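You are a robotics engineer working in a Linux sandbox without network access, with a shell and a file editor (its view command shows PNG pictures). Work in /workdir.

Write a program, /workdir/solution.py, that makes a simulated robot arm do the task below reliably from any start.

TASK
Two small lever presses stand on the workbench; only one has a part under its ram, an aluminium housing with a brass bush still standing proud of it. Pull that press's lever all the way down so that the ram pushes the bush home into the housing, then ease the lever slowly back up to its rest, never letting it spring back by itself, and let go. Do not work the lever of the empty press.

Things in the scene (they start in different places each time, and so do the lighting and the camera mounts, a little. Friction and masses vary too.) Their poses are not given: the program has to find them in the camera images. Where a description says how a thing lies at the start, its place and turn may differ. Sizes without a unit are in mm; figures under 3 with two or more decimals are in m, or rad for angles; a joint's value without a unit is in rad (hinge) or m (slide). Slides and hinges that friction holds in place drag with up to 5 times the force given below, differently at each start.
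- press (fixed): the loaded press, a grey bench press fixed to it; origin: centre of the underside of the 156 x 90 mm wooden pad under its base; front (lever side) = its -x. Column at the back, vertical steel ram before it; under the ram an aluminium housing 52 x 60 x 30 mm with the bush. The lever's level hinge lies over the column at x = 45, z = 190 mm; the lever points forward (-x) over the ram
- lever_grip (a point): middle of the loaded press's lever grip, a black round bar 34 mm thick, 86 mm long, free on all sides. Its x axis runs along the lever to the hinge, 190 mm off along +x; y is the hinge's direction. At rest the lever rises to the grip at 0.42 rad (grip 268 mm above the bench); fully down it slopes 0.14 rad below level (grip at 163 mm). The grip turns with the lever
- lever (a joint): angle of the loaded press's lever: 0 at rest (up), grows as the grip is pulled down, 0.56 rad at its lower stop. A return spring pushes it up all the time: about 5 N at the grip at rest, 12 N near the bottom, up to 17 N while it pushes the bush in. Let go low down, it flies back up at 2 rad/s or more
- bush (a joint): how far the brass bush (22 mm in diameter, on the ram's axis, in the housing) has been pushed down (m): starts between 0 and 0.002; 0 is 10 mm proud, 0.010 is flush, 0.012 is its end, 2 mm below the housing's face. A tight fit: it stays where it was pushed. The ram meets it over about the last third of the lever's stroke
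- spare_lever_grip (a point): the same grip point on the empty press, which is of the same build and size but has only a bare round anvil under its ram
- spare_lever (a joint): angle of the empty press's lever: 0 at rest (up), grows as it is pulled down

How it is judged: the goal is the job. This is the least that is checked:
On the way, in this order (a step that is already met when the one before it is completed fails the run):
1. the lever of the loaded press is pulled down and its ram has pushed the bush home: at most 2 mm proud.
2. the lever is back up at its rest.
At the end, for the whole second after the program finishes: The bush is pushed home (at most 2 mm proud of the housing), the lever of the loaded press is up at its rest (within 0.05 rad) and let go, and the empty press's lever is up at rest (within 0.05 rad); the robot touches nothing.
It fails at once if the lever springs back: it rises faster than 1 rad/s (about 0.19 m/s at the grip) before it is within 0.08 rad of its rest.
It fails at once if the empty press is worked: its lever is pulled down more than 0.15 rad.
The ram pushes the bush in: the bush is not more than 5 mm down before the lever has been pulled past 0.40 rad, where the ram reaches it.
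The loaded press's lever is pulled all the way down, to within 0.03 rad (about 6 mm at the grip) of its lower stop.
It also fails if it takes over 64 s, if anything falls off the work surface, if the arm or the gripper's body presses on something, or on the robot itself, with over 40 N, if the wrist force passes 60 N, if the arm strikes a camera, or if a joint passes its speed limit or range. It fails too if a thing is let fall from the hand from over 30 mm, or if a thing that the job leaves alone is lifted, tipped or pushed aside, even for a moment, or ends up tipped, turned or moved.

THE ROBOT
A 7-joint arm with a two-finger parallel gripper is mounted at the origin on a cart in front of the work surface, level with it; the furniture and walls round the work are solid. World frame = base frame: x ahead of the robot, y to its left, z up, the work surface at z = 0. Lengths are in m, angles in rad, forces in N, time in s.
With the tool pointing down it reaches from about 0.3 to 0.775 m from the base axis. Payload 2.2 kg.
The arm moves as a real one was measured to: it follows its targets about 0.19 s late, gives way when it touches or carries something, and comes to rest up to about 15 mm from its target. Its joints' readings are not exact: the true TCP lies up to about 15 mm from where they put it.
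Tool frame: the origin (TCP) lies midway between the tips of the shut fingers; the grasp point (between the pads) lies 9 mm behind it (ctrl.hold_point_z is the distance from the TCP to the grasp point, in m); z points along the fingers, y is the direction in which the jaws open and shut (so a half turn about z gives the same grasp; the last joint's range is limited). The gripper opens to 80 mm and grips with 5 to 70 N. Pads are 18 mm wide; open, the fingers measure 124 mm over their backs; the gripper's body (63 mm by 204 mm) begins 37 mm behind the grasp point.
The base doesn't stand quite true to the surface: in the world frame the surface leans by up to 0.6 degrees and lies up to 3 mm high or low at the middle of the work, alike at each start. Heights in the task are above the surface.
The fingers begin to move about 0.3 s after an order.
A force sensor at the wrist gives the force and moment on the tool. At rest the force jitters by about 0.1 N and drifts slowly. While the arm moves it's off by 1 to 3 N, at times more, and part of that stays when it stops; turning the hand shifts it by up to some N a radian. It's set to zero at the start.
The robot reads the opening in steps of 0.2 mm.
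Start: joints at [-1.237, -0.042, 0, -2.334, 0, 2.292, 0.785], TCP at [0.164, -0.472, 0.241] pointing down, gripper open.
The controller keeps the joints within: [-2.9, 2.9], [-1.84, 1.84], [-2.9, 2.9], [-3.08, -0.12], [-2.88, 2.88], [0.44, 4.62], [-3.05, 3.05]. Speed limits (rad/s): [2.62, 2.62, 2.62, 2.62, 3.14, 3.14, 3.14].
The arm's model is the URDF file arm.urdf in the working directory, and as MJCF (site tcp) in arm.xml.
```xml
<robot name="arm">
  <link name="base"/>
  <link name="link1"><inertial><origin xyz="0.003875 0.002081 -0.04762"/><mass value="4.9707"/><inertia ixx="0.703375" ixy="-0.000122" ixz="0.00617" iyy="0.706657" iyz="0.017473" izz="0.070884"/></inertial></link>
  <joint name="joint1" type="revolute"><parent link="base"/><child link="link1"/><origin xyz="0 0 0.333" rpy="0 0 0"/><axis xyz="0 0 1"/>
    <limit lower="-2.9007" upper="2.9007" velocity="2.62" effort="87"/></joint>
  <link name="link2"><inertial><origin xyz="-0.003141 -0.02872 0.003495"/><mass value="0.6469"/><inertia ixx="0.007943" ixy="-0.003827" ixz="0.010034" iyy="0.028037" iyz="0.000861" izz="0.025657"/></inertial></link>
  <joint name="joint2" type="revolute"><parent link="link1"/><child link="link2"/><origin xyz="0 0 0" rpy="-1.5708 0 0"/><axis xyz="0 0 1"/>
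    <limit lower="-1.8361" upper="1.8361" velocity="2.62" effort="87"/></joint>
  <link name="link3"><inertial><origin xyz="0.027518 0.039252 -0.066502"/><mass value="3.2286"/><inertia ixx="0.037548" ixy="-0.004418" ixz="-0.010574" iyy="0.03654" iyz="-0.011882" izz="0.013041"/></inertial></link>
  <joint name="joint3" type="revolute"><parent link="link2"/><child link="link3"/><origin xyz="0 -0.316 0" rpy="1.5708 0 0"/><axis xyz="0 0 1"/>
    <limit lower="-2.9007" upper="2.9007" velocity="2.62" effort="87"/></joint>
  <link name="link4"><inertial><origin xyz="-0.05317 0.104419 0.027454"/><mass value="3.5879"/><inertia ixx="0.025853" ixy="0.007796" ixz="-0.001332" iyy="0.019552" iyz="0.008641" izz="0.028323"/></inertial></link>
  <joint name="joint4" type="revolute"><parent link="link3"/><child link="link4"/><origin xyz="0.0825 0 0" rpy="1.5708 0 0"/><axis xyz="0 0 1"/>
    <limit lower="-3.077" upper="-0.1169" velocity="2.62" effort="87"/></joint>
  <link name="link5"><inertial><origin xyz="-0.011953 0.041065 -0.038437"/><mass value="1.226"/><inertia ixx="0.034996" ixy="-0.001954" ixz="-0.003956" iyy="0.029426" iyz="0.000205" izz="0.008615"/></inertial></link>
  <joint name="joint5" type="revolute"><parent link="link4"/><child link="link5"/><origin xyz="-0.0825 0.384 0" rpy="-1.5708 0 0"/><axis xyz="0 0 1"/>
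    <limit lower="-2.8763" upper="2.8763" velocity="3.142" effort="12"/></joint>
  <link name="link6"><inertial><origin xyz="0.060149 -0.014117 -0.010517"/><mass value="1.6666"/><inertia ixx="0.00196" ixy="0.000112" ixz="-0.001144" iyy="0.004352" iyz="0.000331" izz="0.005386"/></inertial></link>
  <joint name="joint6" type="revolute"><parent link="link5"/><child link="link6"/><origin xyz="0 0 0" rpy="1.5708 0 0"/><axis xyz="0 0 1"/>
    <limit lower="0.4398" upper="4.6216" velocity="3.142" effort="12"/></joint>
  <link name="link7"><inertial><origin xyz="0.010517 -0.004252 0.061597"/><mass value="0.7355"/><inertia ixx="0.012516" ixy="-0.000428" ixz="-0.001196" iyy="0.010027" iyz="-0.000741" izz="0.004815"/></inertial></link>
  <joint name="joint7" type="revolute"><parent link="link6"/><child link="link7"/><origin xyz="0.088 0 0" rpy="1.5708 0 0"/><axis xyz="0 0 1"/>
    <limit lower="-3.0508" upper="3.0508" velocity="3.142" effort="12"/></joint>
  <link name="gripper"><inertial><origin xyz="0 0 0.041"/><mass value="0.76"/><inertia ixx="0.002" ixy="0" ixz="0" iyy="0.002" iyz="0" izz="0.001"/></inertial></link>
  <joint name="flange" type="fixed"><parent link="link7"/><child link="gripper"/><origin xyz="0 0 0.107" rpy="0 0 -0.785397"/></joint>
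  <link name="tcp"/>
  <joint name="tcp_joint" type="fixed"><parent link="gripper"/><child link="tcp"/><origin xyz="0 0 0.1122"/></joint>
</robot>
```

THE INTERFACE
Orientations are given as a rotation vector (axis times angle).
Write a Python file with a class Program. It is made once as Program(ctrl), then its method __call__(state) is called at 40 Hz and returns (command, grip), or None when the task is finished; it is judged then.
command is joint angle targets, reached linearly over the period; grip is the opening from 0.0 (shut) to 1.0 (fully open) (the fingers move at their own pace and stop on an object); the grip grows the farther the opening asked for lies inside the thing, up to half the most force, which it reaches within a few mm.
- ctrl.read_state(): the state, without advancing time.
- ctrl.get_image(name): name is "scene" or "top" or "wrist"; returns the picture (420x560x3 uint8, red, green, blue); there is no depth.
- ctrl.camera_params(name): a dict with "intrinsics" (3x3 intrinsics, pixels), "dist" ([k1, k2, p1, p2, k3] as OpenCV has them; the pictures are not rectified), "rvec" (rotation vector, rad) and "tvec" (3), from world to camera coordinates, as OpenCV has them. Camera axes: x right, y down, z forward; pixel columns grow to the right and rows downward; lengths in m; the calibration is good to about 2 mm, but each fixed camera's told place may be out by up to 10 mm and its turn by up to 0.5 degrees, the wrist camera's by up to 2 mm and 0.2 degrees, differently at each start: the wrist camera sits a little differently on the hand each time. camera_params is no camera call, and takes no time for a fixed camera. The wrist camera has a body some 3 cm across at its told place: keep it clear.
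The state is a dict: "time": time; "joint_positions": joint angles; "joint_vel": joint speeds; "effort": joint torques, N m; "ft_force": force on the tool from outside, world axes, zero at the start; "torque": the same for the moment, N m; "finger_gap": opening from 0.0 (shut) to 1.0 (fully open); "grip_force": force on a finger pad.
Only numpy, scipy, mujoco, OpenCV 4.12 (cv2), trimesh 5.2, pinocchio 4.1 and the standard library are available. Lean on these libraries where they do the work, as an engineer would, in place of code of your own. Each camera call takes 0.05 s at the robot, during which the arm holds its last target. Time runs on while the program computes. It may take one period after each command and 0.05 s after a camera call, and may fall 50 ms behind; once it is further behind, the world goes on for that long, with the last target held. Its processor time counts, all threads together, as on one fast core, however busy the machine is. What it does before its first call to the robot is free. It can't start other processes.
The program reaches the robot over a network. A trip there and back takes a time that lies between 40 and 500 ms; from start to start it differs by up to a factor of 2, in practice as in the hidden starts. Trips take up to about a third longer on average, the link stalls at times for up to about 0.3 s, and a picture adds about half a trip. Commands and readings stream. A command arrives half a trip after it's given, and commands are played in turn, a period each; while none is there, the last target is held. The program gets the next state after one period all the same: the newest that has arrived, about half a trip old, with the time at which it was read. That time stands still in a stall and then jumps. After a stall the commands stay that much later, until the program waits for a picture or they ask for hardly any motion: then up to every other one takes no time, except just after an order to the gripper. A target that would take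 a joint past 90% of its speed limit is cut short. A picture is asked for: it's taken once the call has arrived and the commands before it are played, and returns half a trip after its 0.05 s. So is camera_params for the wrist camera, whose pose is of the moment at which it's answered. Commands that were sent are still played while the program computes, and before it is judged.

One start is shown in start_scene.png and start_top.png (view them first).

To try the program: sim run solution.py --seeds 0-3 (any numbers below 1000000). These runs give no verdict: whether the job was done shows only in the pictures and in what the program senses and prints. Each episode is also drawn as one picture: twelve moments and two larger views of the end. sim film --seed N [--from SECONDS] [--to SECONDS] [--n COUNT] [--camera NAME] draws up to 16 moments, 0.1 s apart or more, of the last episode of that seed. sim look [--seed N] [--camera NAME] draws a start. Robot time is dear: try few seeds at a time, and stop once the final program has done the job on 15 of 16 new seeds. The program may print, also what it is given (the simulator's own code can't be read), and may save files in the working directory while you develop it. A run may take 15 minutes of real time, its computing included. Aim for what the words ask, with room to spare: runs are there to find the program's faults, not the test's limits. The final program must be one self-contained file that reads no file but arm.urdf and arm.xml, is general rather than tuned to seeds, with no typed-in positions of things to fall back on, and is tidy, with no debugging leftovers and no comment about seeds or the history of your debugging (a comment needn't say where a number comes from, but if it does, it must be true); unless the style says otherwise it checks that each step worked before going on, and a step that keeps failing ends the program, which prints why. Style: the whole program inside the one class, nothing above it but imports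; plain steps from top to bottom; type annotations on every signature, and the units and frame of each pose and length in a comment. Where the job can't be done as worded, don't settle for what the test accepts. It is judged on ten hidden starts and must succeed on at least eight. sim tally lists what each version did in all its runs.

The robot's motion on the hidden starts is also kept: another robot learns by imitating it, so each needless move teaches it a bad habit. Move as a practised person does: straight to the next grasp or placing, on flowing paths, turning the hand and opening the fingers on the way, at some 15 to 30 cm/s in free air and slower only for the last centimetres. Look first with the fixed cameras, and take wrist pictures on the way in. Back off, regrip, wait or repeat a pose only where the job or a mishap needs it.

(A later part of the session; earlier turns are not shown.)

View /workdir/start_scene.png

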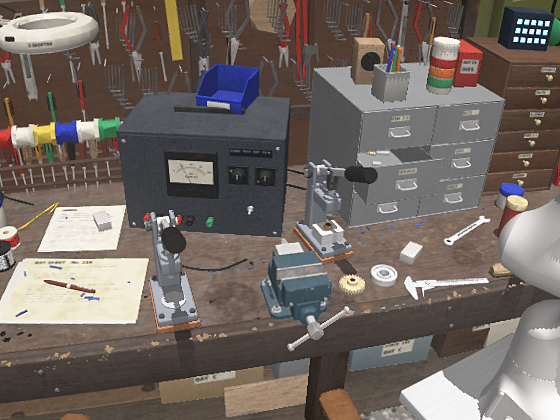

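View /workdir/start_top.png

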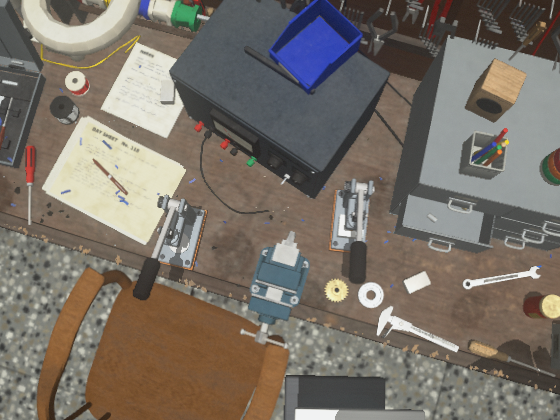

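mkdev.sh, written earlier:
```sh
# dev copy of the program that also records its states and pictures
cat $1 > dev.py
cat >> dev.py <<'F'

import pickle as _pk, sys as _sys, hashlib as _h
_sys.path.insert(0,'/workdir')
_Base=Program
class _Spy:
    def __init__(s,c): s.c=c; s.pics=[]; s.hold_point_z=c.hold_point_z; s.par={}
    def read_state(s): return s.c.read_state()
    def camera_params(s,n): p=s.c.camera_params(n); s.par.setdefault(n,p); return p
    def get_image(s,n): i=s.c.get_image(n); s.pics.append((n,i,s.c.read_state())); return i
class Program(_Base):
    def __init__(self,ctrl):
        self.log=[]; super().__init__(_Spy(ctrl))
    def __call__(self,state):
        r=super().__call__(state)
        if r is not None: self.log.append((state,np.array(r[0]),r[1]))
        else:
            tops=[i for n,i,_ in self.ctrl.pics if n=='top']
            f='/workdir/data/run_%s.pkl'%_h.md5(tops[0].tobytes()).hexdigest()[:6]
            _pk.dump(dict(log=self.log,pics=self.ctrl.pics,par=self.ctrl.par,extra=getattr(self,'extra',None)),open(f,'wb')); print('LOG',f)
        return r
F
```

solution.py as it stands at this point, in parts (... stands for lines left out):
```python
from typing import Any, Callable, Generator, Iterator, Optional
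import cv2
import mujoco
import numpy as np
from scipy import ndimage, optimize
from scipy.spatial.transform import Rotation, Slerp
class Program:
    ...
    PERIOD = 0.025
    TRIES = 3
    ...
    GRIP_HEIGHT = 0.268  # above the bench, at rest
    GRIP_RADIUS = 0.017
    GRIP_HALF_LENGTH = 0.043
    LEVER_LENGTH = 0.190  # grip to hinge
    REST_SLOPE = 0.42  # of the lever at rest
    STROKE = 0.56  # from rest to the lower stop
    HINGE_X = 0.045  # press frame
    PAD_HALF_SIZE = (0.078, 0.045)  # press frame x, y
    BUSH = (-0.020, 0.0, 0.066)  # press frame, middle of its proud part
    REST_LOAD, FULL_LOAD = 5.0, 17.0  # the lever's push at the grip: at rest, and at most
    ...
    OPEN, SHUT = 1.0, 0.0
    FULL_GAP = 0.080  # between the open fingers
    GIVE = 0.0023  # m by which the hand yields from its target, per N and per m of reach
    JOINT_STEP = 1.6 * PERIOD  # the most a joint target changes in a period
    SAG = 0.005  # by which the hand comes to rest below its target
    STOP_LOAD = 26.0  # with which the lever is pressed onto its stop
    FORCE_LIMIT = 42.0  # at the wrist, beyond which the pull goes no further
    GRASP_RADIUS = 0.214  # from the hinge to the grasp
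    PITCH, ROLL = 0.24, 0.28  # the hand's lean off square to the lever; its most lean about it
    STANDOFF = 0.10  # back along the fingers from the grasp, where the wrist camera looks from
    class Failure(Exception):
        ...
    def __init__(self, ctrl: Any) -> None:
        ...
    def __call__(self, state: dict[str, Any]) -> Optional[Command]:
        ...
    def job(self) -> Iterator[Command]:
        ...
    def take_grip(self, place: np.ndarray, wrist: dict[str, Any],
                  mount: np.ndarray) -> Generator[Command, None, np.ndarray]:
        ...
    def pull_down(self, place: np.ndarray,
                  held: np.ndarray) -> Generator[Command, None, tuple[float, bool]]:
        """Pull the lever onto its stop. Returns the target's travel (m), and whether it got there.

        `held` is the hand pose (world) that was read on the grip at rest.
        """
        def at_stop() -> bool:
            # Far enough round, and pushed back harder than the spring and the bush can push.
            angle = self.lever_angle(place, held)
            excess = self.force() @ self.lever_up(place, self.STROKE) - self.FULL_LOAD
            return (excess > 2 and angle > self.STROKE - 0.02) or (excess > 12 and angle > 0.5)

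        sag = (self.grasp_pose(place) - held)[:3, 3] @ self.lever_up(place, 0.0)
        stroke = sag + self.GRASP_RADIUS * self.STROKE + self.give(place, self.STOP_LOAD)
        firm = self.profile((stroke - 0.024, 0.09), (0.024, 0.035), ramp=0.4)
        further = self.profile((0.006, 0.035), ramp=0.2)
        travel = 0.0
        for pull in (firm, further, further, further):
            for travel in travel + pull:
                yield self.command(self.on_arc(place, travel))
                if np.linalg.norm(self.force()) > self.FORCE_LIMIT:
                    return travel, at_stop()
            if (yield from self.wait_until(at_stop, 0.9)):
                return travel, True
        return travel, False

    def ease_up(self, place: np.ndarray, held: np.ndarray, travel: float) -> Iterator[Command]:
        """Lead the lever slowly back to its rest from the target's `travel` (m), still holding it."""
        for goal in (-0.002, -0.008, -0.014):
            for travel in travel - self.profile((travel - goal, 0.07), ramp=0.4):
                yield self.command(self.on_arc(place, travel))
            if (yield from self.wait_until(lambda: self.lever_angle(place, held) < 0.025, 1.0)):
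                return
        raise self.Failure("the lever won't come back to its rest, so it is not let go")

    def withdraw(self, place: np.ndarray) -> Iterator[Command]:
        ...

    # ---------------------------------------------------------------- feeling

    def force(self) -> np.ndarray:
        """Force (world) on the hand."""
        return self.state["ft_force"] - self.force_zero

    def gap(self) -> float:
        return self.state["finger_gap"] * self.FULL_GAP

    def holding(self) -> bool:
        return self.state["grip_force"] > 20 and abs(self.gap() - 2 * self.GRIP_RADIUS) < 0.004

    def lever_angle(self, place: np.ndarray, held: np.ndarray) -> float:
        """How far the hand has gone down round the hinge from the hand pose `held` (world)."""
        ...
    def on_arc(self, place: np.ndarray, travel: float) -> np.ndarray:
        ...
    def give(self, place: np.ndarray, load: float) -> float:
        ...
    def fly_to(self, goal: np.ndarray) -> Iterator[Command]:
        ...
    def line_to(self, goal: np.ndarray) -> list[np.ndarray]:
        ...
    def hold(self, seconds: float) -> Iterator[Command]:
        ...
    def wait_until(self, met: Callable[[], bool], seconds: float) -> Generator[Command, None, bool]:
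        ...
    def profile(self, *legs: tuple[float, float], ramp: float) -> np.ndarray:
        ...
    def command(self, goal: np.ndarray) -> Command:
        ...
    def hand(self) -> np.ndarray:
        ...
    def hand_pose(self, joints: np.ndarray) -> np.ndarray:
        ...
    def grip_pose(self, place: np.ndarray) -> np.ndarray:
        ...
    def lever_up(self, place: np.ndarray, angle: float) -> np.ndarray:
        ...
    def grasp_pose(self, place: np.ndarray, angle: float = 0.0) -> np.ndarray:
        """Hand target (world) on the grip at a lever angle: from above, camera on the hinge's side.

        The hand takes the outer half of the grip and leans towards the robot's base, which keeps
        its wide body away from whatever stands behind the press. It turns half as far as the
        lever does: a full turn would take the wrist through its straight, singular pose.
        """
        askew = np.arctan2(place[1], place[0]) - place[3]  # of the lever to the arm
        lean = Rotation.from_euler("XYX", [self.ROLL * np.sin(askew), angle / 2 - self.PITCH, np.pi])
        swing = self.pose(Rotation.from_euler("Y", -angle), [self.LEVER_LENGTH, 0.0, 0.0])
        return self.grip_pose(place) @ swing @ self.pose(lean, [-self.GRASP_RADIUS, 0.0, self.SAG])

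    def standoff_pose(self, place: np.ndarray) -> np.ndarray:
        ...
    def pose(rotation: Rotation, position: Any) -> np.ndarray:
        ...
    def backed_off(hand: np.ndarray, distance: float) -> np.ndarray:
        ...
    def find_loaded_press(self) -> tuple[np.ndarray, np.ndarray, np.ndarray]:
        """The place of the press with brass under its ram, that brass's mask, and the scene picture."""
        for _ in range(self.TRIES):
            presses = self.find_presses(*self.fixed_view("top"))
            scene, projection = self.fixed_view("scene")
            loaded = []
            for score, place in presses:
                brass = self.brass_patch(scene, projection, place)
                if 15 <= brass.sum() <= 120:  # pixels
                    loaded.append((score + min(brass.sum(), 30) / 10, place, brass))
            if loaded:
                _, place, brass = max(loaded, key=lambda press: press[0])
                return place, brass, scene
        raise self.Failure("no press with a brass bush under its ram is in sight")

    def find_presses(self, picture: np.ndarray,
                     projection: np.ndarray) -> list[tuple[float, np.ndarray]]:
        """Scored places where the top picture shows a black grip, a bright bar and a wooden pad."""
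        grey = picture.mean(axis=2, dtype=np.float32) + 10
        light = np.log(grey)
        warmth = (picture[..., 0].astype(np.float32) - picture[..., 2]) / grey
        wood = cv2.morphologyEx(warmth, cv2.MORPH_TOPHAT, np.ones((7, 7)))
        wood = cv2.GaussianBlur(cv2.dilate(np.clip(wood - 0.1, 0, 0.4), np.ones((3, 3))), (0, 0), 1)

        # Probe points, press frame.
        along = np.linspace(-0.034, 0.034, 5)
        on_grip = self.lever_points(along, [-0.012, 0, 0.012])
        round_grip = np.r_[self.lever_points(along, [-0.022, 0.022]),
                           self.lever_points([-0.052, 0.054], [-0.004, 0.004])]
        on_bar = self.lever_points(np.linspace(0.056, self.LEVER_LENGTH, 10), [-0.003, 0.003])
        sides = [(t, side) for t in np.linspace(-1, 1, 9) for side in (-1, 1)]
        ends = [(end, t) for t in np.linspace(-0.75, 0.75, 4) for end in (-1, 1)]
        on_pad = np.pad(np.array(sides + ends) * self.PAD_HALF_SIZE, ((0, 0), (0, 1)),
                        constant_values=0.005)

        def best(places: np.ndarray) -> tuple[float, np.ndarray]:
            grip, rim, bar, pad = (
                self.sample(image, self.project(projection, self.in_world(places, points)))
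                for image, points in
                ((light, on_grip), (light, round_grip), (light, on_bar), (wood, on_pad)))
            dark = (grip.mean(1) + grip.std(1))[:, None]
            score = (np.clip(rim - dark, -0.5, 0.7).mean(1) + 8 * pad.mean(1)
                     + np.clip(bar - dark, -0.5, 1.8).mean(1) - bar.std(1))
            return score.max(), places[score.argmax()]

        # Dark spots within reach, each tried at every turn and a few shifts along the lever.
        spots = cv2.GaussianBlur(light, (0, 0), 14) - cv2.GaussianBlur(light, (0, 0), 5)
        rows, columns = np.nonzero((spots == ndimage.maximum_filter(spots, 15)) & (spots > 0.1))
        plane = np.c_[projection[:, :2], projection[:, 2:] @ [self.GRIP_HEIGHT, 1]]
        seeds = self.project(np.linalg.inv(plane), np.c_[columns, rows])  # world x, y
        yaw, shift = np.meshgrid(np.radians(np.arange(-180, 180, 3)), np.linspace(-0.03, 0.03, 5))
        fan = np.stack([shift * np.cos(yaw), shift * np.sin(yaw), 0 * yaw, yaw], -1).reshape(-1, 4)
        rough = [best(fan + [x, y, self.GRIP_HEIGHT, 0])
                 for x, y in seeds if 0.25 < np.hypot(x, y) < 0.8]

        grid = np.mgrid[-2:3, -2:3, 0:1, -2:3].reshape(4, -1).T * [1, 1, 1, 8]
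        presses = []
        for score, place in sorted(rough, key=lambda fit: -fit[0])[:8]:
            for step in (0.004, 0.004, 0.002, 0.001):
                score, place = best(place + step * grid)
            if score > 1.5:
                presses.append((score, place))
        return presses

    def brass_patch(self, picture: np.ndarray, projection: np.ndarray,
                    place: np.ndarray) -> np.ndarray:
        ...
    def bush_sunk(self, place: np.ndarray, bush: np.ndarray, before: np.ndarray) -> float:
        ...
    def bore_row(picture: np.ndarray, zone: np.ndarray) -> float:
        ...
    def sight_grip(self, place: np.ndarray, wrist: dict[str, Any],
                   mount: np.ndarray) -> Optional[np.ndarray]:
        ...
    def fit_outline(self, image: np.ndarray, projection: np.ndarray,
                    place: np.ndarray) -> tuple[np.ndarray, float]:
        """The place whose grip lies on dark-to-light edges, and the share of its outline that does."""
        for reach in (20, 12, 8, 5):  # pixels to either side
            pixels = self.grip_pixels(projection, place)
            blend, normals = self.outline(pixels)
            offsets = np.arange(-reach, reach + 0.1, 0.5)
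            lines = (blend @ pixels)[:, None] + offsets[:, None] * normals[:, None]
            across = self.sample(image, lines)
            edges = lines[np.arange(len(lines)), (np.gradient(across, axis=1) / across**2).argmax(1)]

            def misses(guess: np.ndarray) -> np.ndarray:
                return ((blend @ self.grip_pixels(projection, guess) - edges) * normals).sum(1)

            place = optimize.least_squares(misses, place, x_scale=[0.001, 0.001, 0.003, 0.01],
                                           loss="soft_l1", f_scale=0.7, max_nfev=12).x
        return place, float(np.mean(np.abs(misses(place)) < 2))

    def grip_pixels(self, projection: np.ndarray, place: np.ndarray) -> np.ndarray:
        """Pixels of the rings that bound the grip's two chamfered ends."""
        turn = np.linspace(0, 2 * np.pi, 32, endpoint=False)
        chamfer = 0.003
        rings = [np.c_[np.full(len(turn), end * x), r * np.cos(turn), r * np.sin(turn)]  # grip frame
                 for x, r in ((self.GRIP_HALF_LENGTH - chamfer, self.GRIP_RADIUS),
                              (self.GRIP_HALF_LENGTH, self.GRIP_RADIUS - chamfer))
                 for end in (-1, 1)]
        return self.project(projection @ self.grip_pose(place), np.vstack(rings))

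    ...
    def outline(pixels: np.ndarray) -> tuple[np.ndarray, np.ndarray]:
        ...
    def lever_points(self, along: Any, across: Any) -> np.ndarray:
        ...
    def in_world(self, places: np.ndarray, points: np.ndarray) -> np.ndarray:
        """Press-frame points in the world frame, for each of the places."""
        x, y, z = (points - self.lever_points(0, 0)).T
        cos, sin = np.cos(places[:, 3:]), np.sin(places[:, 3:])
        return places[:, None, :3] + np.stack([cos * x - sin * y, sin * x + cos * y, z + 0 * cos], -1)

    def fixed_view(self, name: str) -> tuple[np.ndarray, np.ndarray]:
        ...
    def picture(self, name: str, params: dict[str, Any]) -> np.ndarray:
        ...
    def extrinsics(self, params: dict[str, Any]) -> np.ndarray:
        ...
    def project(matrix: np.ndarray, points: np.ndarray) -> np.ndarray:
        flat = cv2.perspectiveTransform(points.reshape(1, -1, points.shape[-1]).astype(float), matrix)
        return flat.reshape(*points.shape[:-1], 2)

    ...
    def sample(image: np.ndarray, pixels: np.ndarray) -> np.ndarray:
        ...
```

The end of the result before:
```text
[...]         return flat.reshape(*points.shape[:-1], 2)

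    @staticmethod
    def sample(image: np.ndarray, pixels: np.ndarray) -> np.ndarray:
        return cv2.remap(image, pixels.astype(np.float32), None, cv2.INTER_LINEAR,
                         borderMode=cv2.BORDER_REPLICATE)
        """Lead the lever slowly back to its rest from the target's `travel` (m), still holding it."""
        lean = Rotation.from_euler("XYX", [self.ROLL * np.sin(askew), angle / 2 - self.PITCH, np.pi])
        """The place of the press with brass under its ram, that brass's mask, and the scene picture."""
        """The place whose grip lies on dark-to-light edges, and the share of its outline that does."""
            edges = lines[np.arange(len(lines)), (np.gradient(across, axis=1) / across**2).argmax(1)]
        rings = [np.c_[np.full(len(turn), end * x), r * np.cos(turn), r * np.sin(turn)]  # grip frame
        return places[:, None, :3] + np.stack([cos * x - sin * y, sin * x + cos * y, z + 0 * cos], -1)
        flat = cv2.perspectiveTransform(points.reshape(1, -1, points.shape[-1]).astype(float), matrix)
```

```bash
cd /workdir; python - <<'E'
s=open('solution.py').read()
def rep(a,b):
    global s
    assert a in s,a
    s=s.replace(a,b)
rep("Lead the lever slowly back to its rest from the target's `travel` (m), still holding it.","Lead the lever slowly back to its rest, from `travel` m along the stroke.")
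rep('''        lean = Rotation.from_euler("XYX", [self.ROLL * np.sin(askew), angle / 2 - self.PITCH, np.pi])''','''        roll, pitch = self.ROLL * np.sin(askew), angle / 2 - self.PITCH
        lean = Rotation.from_euler("XYX", [roll, pitch, np.pi])''')
rep("The place of the press with brass under its ram, that brass's mask, and the scene picture.","The place of the press with brass under its ram, the brass's mask, the scene picture.")
rep("The place whose grip lies on dark-to-light edges, and the share of its outline that does.","Fit the grip's outline to dark-to-light edges: its place, and the share that fits.")
rep('''            edges = lines[np.arange(len(lines)), (np.gradient(across, axis=1) / across**2).argmax(1)]''','''            rise = np.gradient(across, axis=1) / across**2  # favours edges that start from black
            edges = lines[np.arange(len(lines)), rise.argmax(1)]''')
rep("r * np.sin(turn)]  # grip frame","r * np.sin(turn)]")
rep('''"""Pixels of the rings that bound the grip's two chamfered ends."""''','''"""Pixels of the rings (grip frame) that bound the grip's two chamfered ends."""''')
rep('''        return places[:, None, :3] + np.stack([cos * x - sin * y, sin * x + cos * y, z + 0 * cos], -1)''','''        turned = np.broadcast_arrays(cos * x - sin * y, sin * x + cos * y, z)
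        return places[:, None, :3] + np.stack(turned, axis=-1)''')
rep('''        flat = cv2.perspectiveTransform(points.reshape(1, -1, points.shape[-1]).astype(float), matrix)
        return flat.reshape(*points.shape[:-1], 2)''','''        flat = points.reshape(1, -1, points.shape[-1]).astype(float)
        return cv2.perspectiveTransform(flat, matrix).reshape(*points.shape[:-1], 2)''')
rep("seeds = self.project","centres = self.project");rep("for x, y in seeds if","for x, y in centres if")
rep('''        firm = self.profile(''','''        # Brisk, then slow onto the stop; a little further only if the stop is not felt.
        firm = self.profile(''')
rep('''    def gap(self) -> float:
''','''    def gap(self) -> float:
        """Distance between the pads."""
''')
rep("        for goal in (-0.002, -0.008, -0.014):\n","        for goal in (-0.002, -0.008, -0.014):  # m along the stroke: just past the rest\n")
rep("for step in (0.004, 0.004, 0.002, 0.001):\n","for step in (0.004, 0.004, 0.002, 0.001):  # m; the turn's steps are 8 rad per m\n")
open('solution.py','w').write(s)
E
mv data/run_* old/; bash mkdev.sh solution.py; sim run dev.py --seeds 100-103; python an3.py data/run_*; for f in data/run_*; do python - $f <<'E'
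import pickle,sys,numpy as np
L=pickle.load(open(sys.argv[1],'rb'))['log'];Q=np.array([q for _,q,_ in L]);g=np.array([x[2] for x in L]);still=np.abs(np.diff(Q,axis=0)).max(1)<1e-9
print(''.join('.' if a else ('#' if b else 'g') for a,b in zip(still[::4],g[::4])))
E
done
```

View /tmp/a.png

```text
seed 100: ran (16.82 s, 0.11 s of it while the program computed)
  peaks (forces smoothed over 0.04 s; joint_speed as a share of its limit): {'wrist_N': 26.02, 'joint_speed': 0.33}
  printed:
    share 0.95; Done: the lever met its stop and the bush sank about 11 mm.
    LOG /workdir/data/run_7e9332.pkl
seed 101: ran (15.19 s, 0.11 s of it while the program computed)
  peaks (forces smoothed over 0.04 s; joint_speed as a share of its limit): {'wrist_N': 24.35, 'joint_speed': 0.2}
  printed:
    share 0.99; Done: the lever met its stop and the bush sank about 11 mm.
    LOG /workdir/data/run_ce8f37.pkl
seed 102: ran (16.07 s, 0.11 s of it while the program computed)
  peaks (forces smoothed over 0.04 s; joint_speed as a share of its limit): {'wrist_N': 25.82, 'joint_speed': 0.29}
  printed:
    share 0.94; Done: the lever met its stop and the bush sank about 10 mm.
    LOG /workdir/data/run_bf8131.pkl
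seed 103: ran (15.71 s, 0.11 s of it while the program computed)
  peaks (forces smoothed over 0.04 s; joint_speed as a share of its limit): {'wrist_N': 25.77, 'joint_speed': 0.19}
  printed:
    share 0.95; Done: the lever met its stop and the bush sank about 11 mm.
    LOG /workdir/data/run_f0dbdc.pkl
seed 100 drawn, picture: /workdir/pics/film_28_100.png
seed 101 drawn, picture: /workdir/pics/film_28_101.png
seed 102 drawn, picture: /workdir/pics/film_28_102.png
seed 103 drawn, picture: /workdir/pics/film_28_103.png
4 run
ce8f37 [532.   2. 273.   1.] corr [ 0.6 -5.3  5.2 -0.1] grasp [-19.4   1.4   1.6] | t 6.5 12.0 13.6 max 0.557 dwell 1.00 end 0.001 up 0.36 Fpre 9.4 F 24.8 Frel 3.5
f0dbdc [475. -19. 273.   2.] corr [  0.4 -25.3   5.   -1. ] grasp [-19.5   2.4   1.9] | t 7.0 12.4 14.1 max 0.559 dwell 0.84 end 0.002 up 0.36 Fpre 4.4 F 28.9 Frel 4.4
bf8131 [486. 412. 269. -30.] corr [-3.  -8.1  1.2 -0.3] grasp [-20.2  -1.7  -0.1] | t 7.3 12.9 14.5 max 0.551 dwell 1.08 end 0.006 up 0.31 Fpre 12.3 F 26.4 Frel 2.1
7e9332 [498. 458. 272. -39.] corr [ 9.5 14.5  3.7  0.4] grasp [-22.1  -2.3   0.6] | t 7.8 13.5 15.2 max 0.561 dwell 1.12 end 0.010 up 0.31 Fpre 13.0 F 26.6 Frel 2.4
##########################################...########gg.........ggggggggggggggggggggggggggggggggggggggggggggggggggggg......##########
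#########################################...########gg........ggggggggggggggggggggggggggggggggggggggggggggggggggggg......##########
###############################...#######ggg........ggggggggggggggggggggggggg.gggggggggggggggggggggggggg......##########
##############################...########gg..........ggggggggggggggggggggggggg.gggggggggggggggggggggggggg.....##########
```

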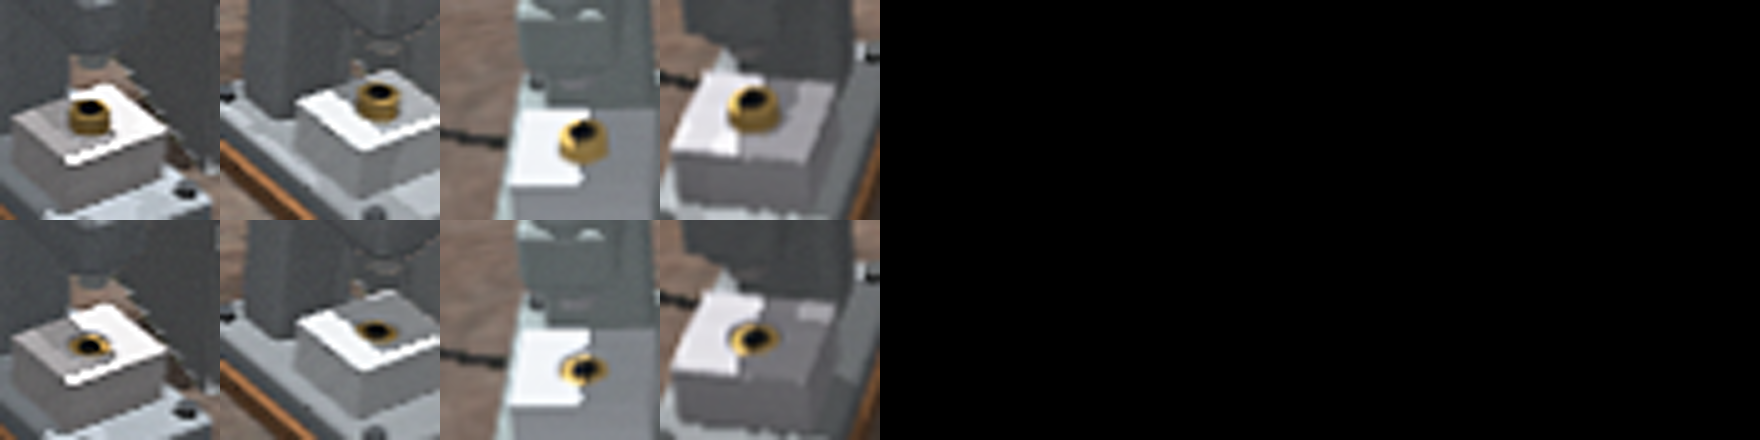

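```bash
cd /workdir; sim run solution.py --seeds 2000-2007 | grep -v "printed:"
```

```text
seed 2000: ran (15.22 s, 0.06 s of it while the program computed)
  peaks (forces smoothed over 0.04 s; joint_speed as a share of its limit): {'wrist_N': 25.64, 'joint_speed': 0.2}
    Done: the lever met its stop and the bush sank about 12 mm.
seed 2001: ran (14.68 s, 0.06 s of it while the program computed)
  peaks (forces smoothed over 0.04 s; joint_speed as a share of its limit): {'wrist_N': 25.56, 'joint_speed': 0.21}
    Done: the lever met its stop and the bush sank about 11 mm.
seed 2002: ran (14.36 s, 0.07 s of it while the program computed)
  peaks (forces smoothed over 0.04 s; joint_speed as a share of its limit): {'wrist_N': 27.59, 'joint_speed': 0.19}
    Done: the lever met its stop and the bush sank about 11 mm.
seed 2003: ran (15.22 s, 0.08 s of it while the program computed)
  peaks (forces smoothed over 0.04 s; joint_speed as a share of its limit): {'wrist_N': 27.28, 'joint_speed': 0.21}
    Done: the lever met its stop and the bush sank about 12 mm.
seed 2004: ran (14.82 s, 0.06 s of it while the program computed)
  peaks (forces smoothed over 0.04 s; joint_speed as a share of its limit): {'wrist_N': 25.02, 'joint_speed': 0.18}
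    Done: the lever met its stop and the bush sank about 10 mm.
seed 2005: ran (16.03 s, 0.07 s of it while the program computed)
  peaks (forces smoothed over 0.04 s; joint_speed as a share of its limit): {'wrist_N': 25.92, 'joint_speed': 0.33}
    Done: the lever met its stop and the bush sank about 11 mm.
seed 2006: ran (16.92 s, 0.07 s of it while the program computed)
  peaks (forces smoothed over 0.04 s; joint_speed as a share of its limit): {'wrist_N': 27.06, 'joint_speed': 0.3}
    Done: the lever met its stop and the bush sank about 12 mm.
seed 2007: ran (14.25 s, 0.08 s of it while the program computed)
  peaks (forces smoothed over 0.04 s; joint_speed as a share of its limit): {'wrist_N': 26.96, 'joint_speed': 0.21}
    Done: the lever met its stop and the bush sank about 12 mm.
seed 2000 drawn, picture: /workdir/pics/film_36_2000.png
seed 2001 drawn, picture: /workdir/pics/film_36_2001.png
seed 2002 drawn, picture: /workdir/pics/film_36_2002.png
seed 2003 drawn, picture: /workdir/pics/film_36_2003.png
seed 2004 drawn, picture: /workdir/pics/film_36_2004.png
seed 2005 drawn, picture: /workdir/pics/film_36_2005.png
seed 2006 drawn, picture: /workdir/pics/film_36_2006.png
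seed 2007 drawn, picture: /workdir/pics/film_36_2007.png
8 run
```

View /workdir/pics/film_36_2006.png

```bash
cd /workdir; sim run solution.py --seeds 2008-2015 | grep -v "printed:"; sim tally; python - <<'E'
import cv2,glob,numpy as np
T=[]
for s in range(2000,2016):
    im=cv2.imread(glob.glob(f'/workdir/pics/film_*_{s}.png')[0]);T.append(np.vstack([im[450:675,0:300],im[450:675,900:1200]])[:, 50:270])
T=[cv2.resize(np.vstack([t[20:190],t[245:415]]),None,fx=2,fy=2,interpolation=cv2.INTER_CUBIC) for t in T]
cv2.imwrite('/tmp/a.png',np.vstack([np.hstack(T[i:i+4]) for i in range(0,8,4)]));cv2.imwrite('/tmp/b.png',np.vstack([np.hstack(T[i:i+4]) for i in range(8,16,4)]))
E
```

View /tmp/a.png

View /tmp/b.png

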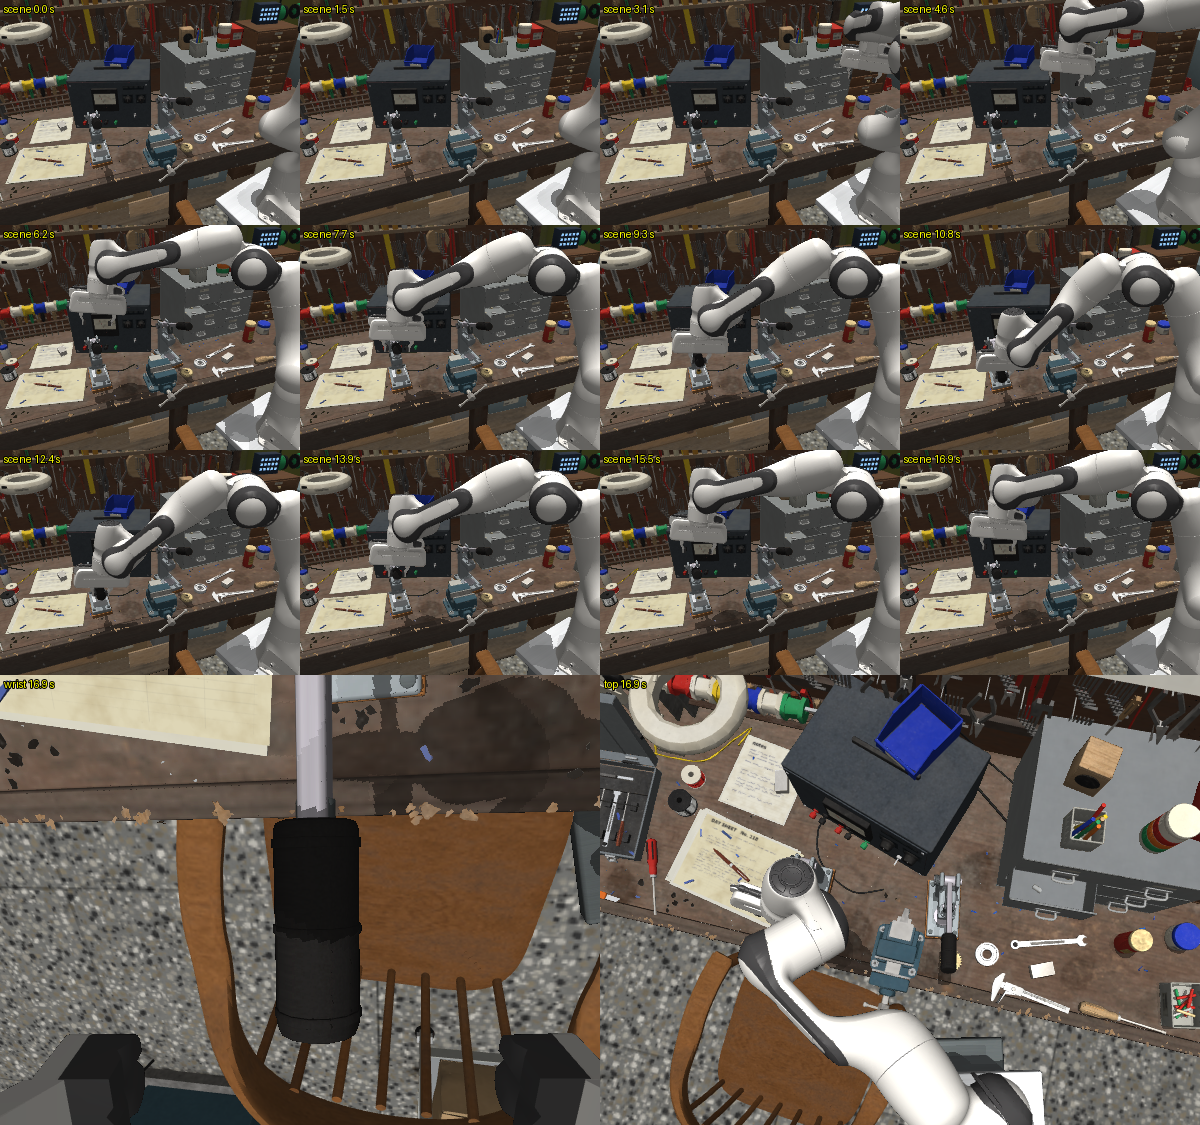

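```text
seed 2008: ran (14.93 s, 0.06 s of it while the program computed)
  peaks (forces smoothed over 0.04 s; joint_speed as a share of its limit): {'wrist_N': 26.38, 'joint_speed': 0.2}
    Done: the lever met its stop and the bush sank about 10 mm.
seed 2009: ran (16.05 s, 0.06 s of it while the program computed)
  peaks (forces smoothed over 0.04 s; joint_speed as a share of its limit): {'wrist_N': 27.75, 'joint_speed': 0.29}
    Done: the lever met its stop and the bush sank about 10 mm.
seed 2010: ran (15.4 s, 0.06 s of it while the program computed)
  peaks (forces smoothed over 0.04 s; joint_speed as a share of its limit): {'wrist_N': 27.94, 'joint_speed': 0.31}
    Done: the lever met its stop and the bush sank about 11 mm.
seed 2011: ran (15.5 s, 0.06 s of it while the program computed)
  peaks (forces smoothed over 0.04 s; joint_speed as a share of its limit): {'wrist_N': 27.31, 'joint_speed': 0.2}
    Done: the lever met its stop and the bush sank about 12 mm.
seed 2012: ran (16.22 s, 0.06 s of it while the program computed)
  peaks (forces smoothed over 0.04 s; joint_speed as a share of its limit): {'wrist_N': 25.94, 'joint_speed': 0.29}
    Done: the lever met its stop and the bush sank about 11 mm.
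seed 2013: ran (14.5 s, 0.07 s of it while the program computed)
  peaks (forces smoothed over 0.04 s; joint_speed as a share of its limit): {'wrist_N': 24.12, 'joint_speed': 0.19}
    Done: the lever met its stop and the bush sank about 10 mm.
seed 2014: ran (16.14 s, 0.05 s of it while the program computed)
  peaks (forces smoothed over 0.04 s; joint_speed as a share of its limit): {'wrist_N': 26.17, 'joint_speed': 0.32}
    Done: the lever met its stop and the bush sank about 11 mm.
seed 2015: ran (14.12 s, 0.07 s of it while the program computed)
  peaks (forces smoothed over 0.04 s; joint_speed as a share of its limit): {'wrist_N': 26.44, 'joint_speed': 0.22}
    Done: the lever met its stop and the bush sank about 10 mm.
seed 2008 drawn, picture: /workdir/pics/film_44_2008.png
seed 2009 drawn, picture: /workdir/pics/film_44_2009.png
seed 2010 drawn, picture: /workdir/pics/film_44_2010.png
seed 2011 drawn, picture: /workdir/pics/film_44_2011.png
seed 2012 drawn, picture: /workdir/pics/film_44_2012.png
seed 2013 drawn, picture: /workdir/pics/film_44_2013.png
seed 2014 drawn, picture: /workdir/pics/film_44_2014.png
seed 2015 drawn, picture: /workdir/pics/film_44_2015.png
8 run
version 1, capture.py: 2 runs, on seeds 0-1; peak wrist force 0 N, highest fall 0 mm, largest shift of a thing to be left alone 0 mm
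version 2, capture.py: 10 runs, on seeds 2-11; peak wrist force 0 N, highest fall 0 mm, largest shift of a thing to be left alone 0 mm
version 3, dev.py: 3 runs, on seeds 0-1,8; peak wrist force 2 N, highest fall 0 mm, largest shift of a thing to be left alone 0 mm
version 4, dev.py: 2 runs, on seeds 0-1; peak wrist force 30 N, highest fall 0 mm, largest shift of a thing to be left alone 0 mm
version 5, dev.py: 4 runs, on seeds 10-11,20,60; peak wrist force 61 N, highest fall 0 mm, largest shift of a thing to be left alone 0 mm
version 6, dev.py: 3 runs, on seeds 20,33,60; peak wrist force 37 N, highest fall 0 mm, largest shift of a thing to be left alone 0 mm
version 7, dev.py: 4 runs, on seeds 100-103; peak wrist force 26 N, highest fall 0 mm, largest shift of a thing to be left alone 0 mm
version 8, solution.py as it stands: 16 runs, on seeds 2000-2015; peak wrist force 28 N, highest fall 0 mm, largest shift of a thing to be left alone 0 mm
```

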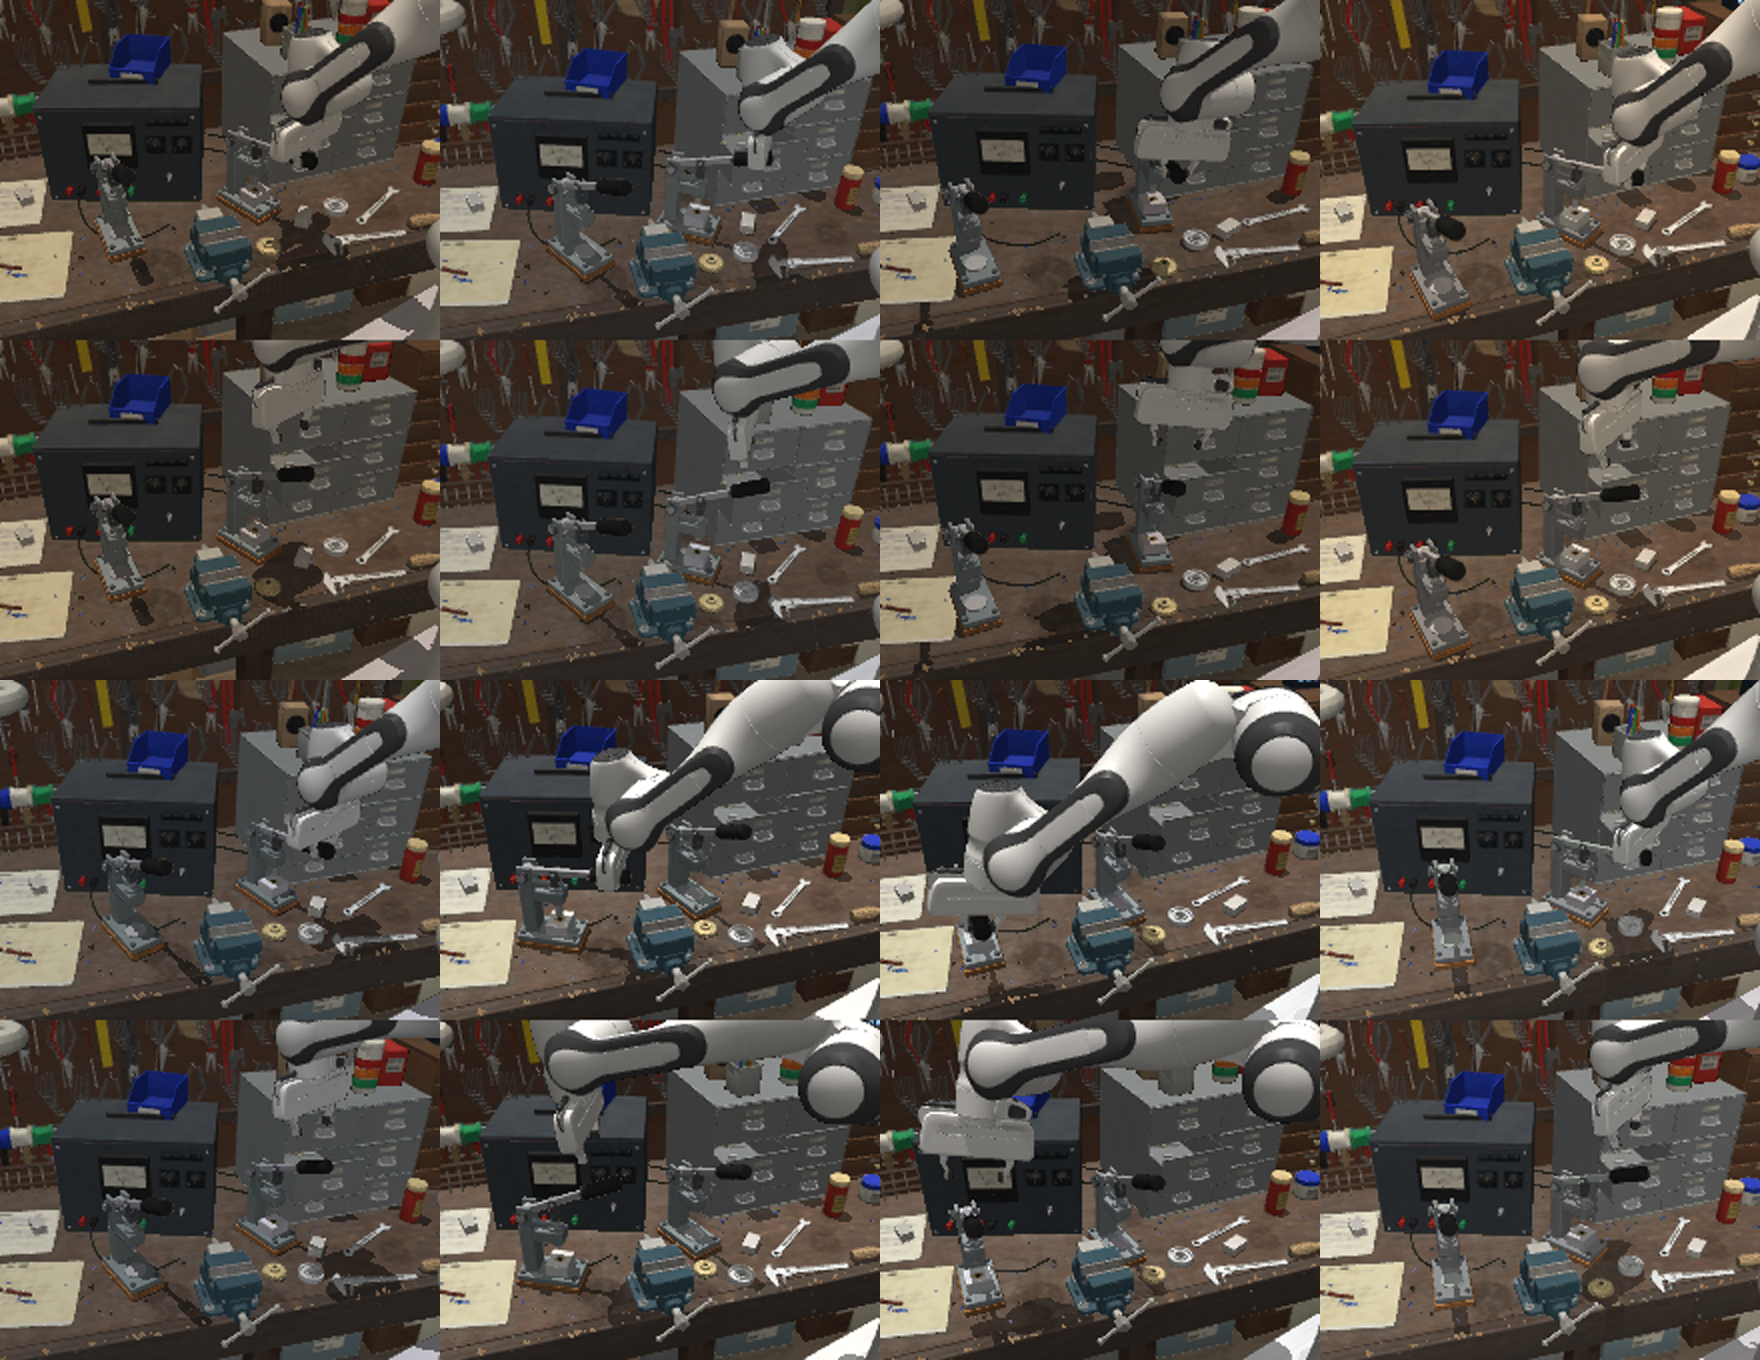

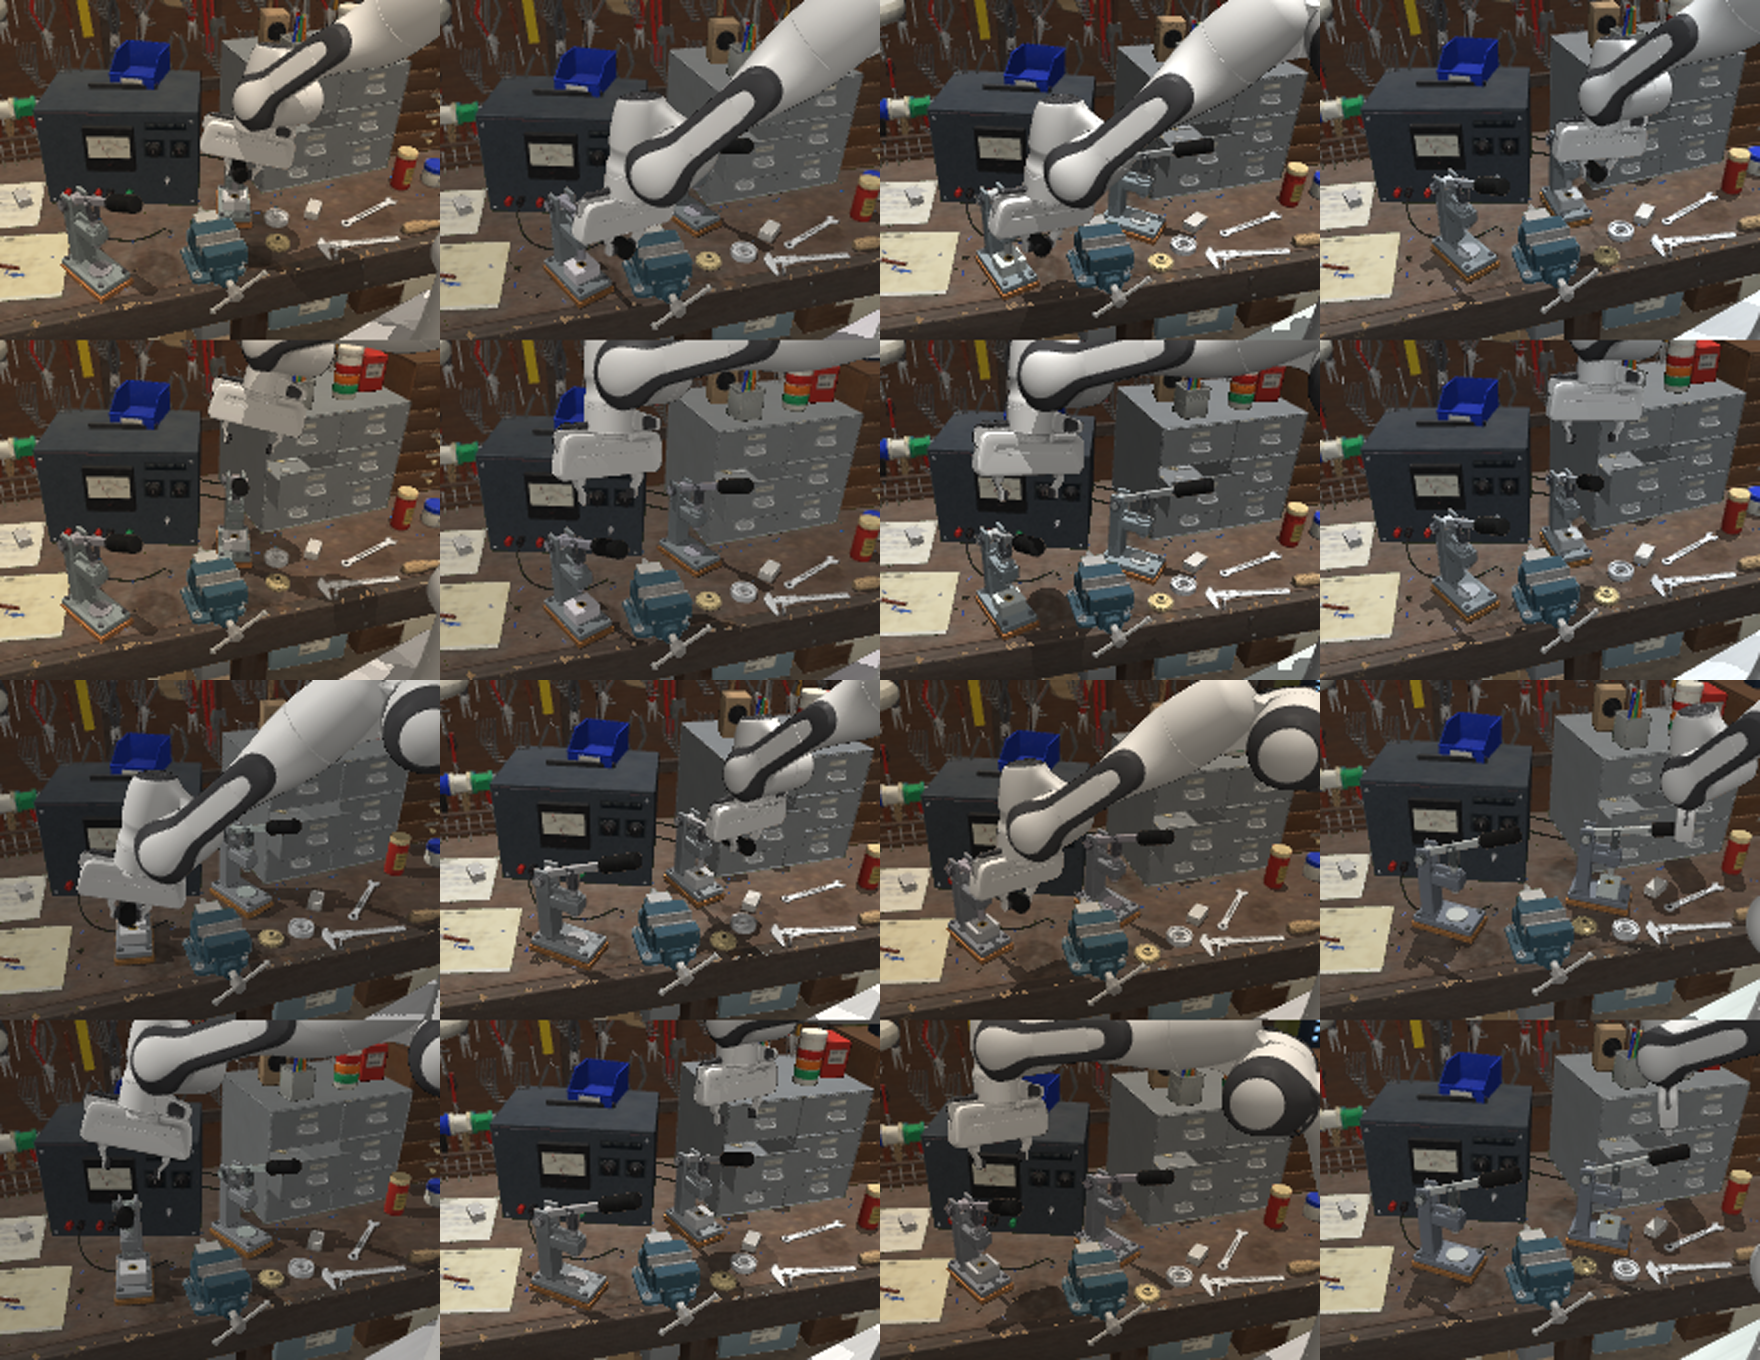

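```bash
cd /workdir; mkdir -p scratch; mv an?.py t.py t?.py clr.py offl.py proto*.py mk* name.py capture.py dev.py data old scratch/; rm -rf __pycache__; ls; sim tally solution.py | tail -1; grep -niE "seed|debug" solution.py
```

```text
arm.urdf
arm.xml
pics
scratch
solution.py
start_scene.png
start_top.png
version 8, solution.py as it stands: 16 runs, on seeds 2000-2015; peak wrist force 28 N, highest fall 0 mm, largest shift of a thing to be left alone 0 mm
```

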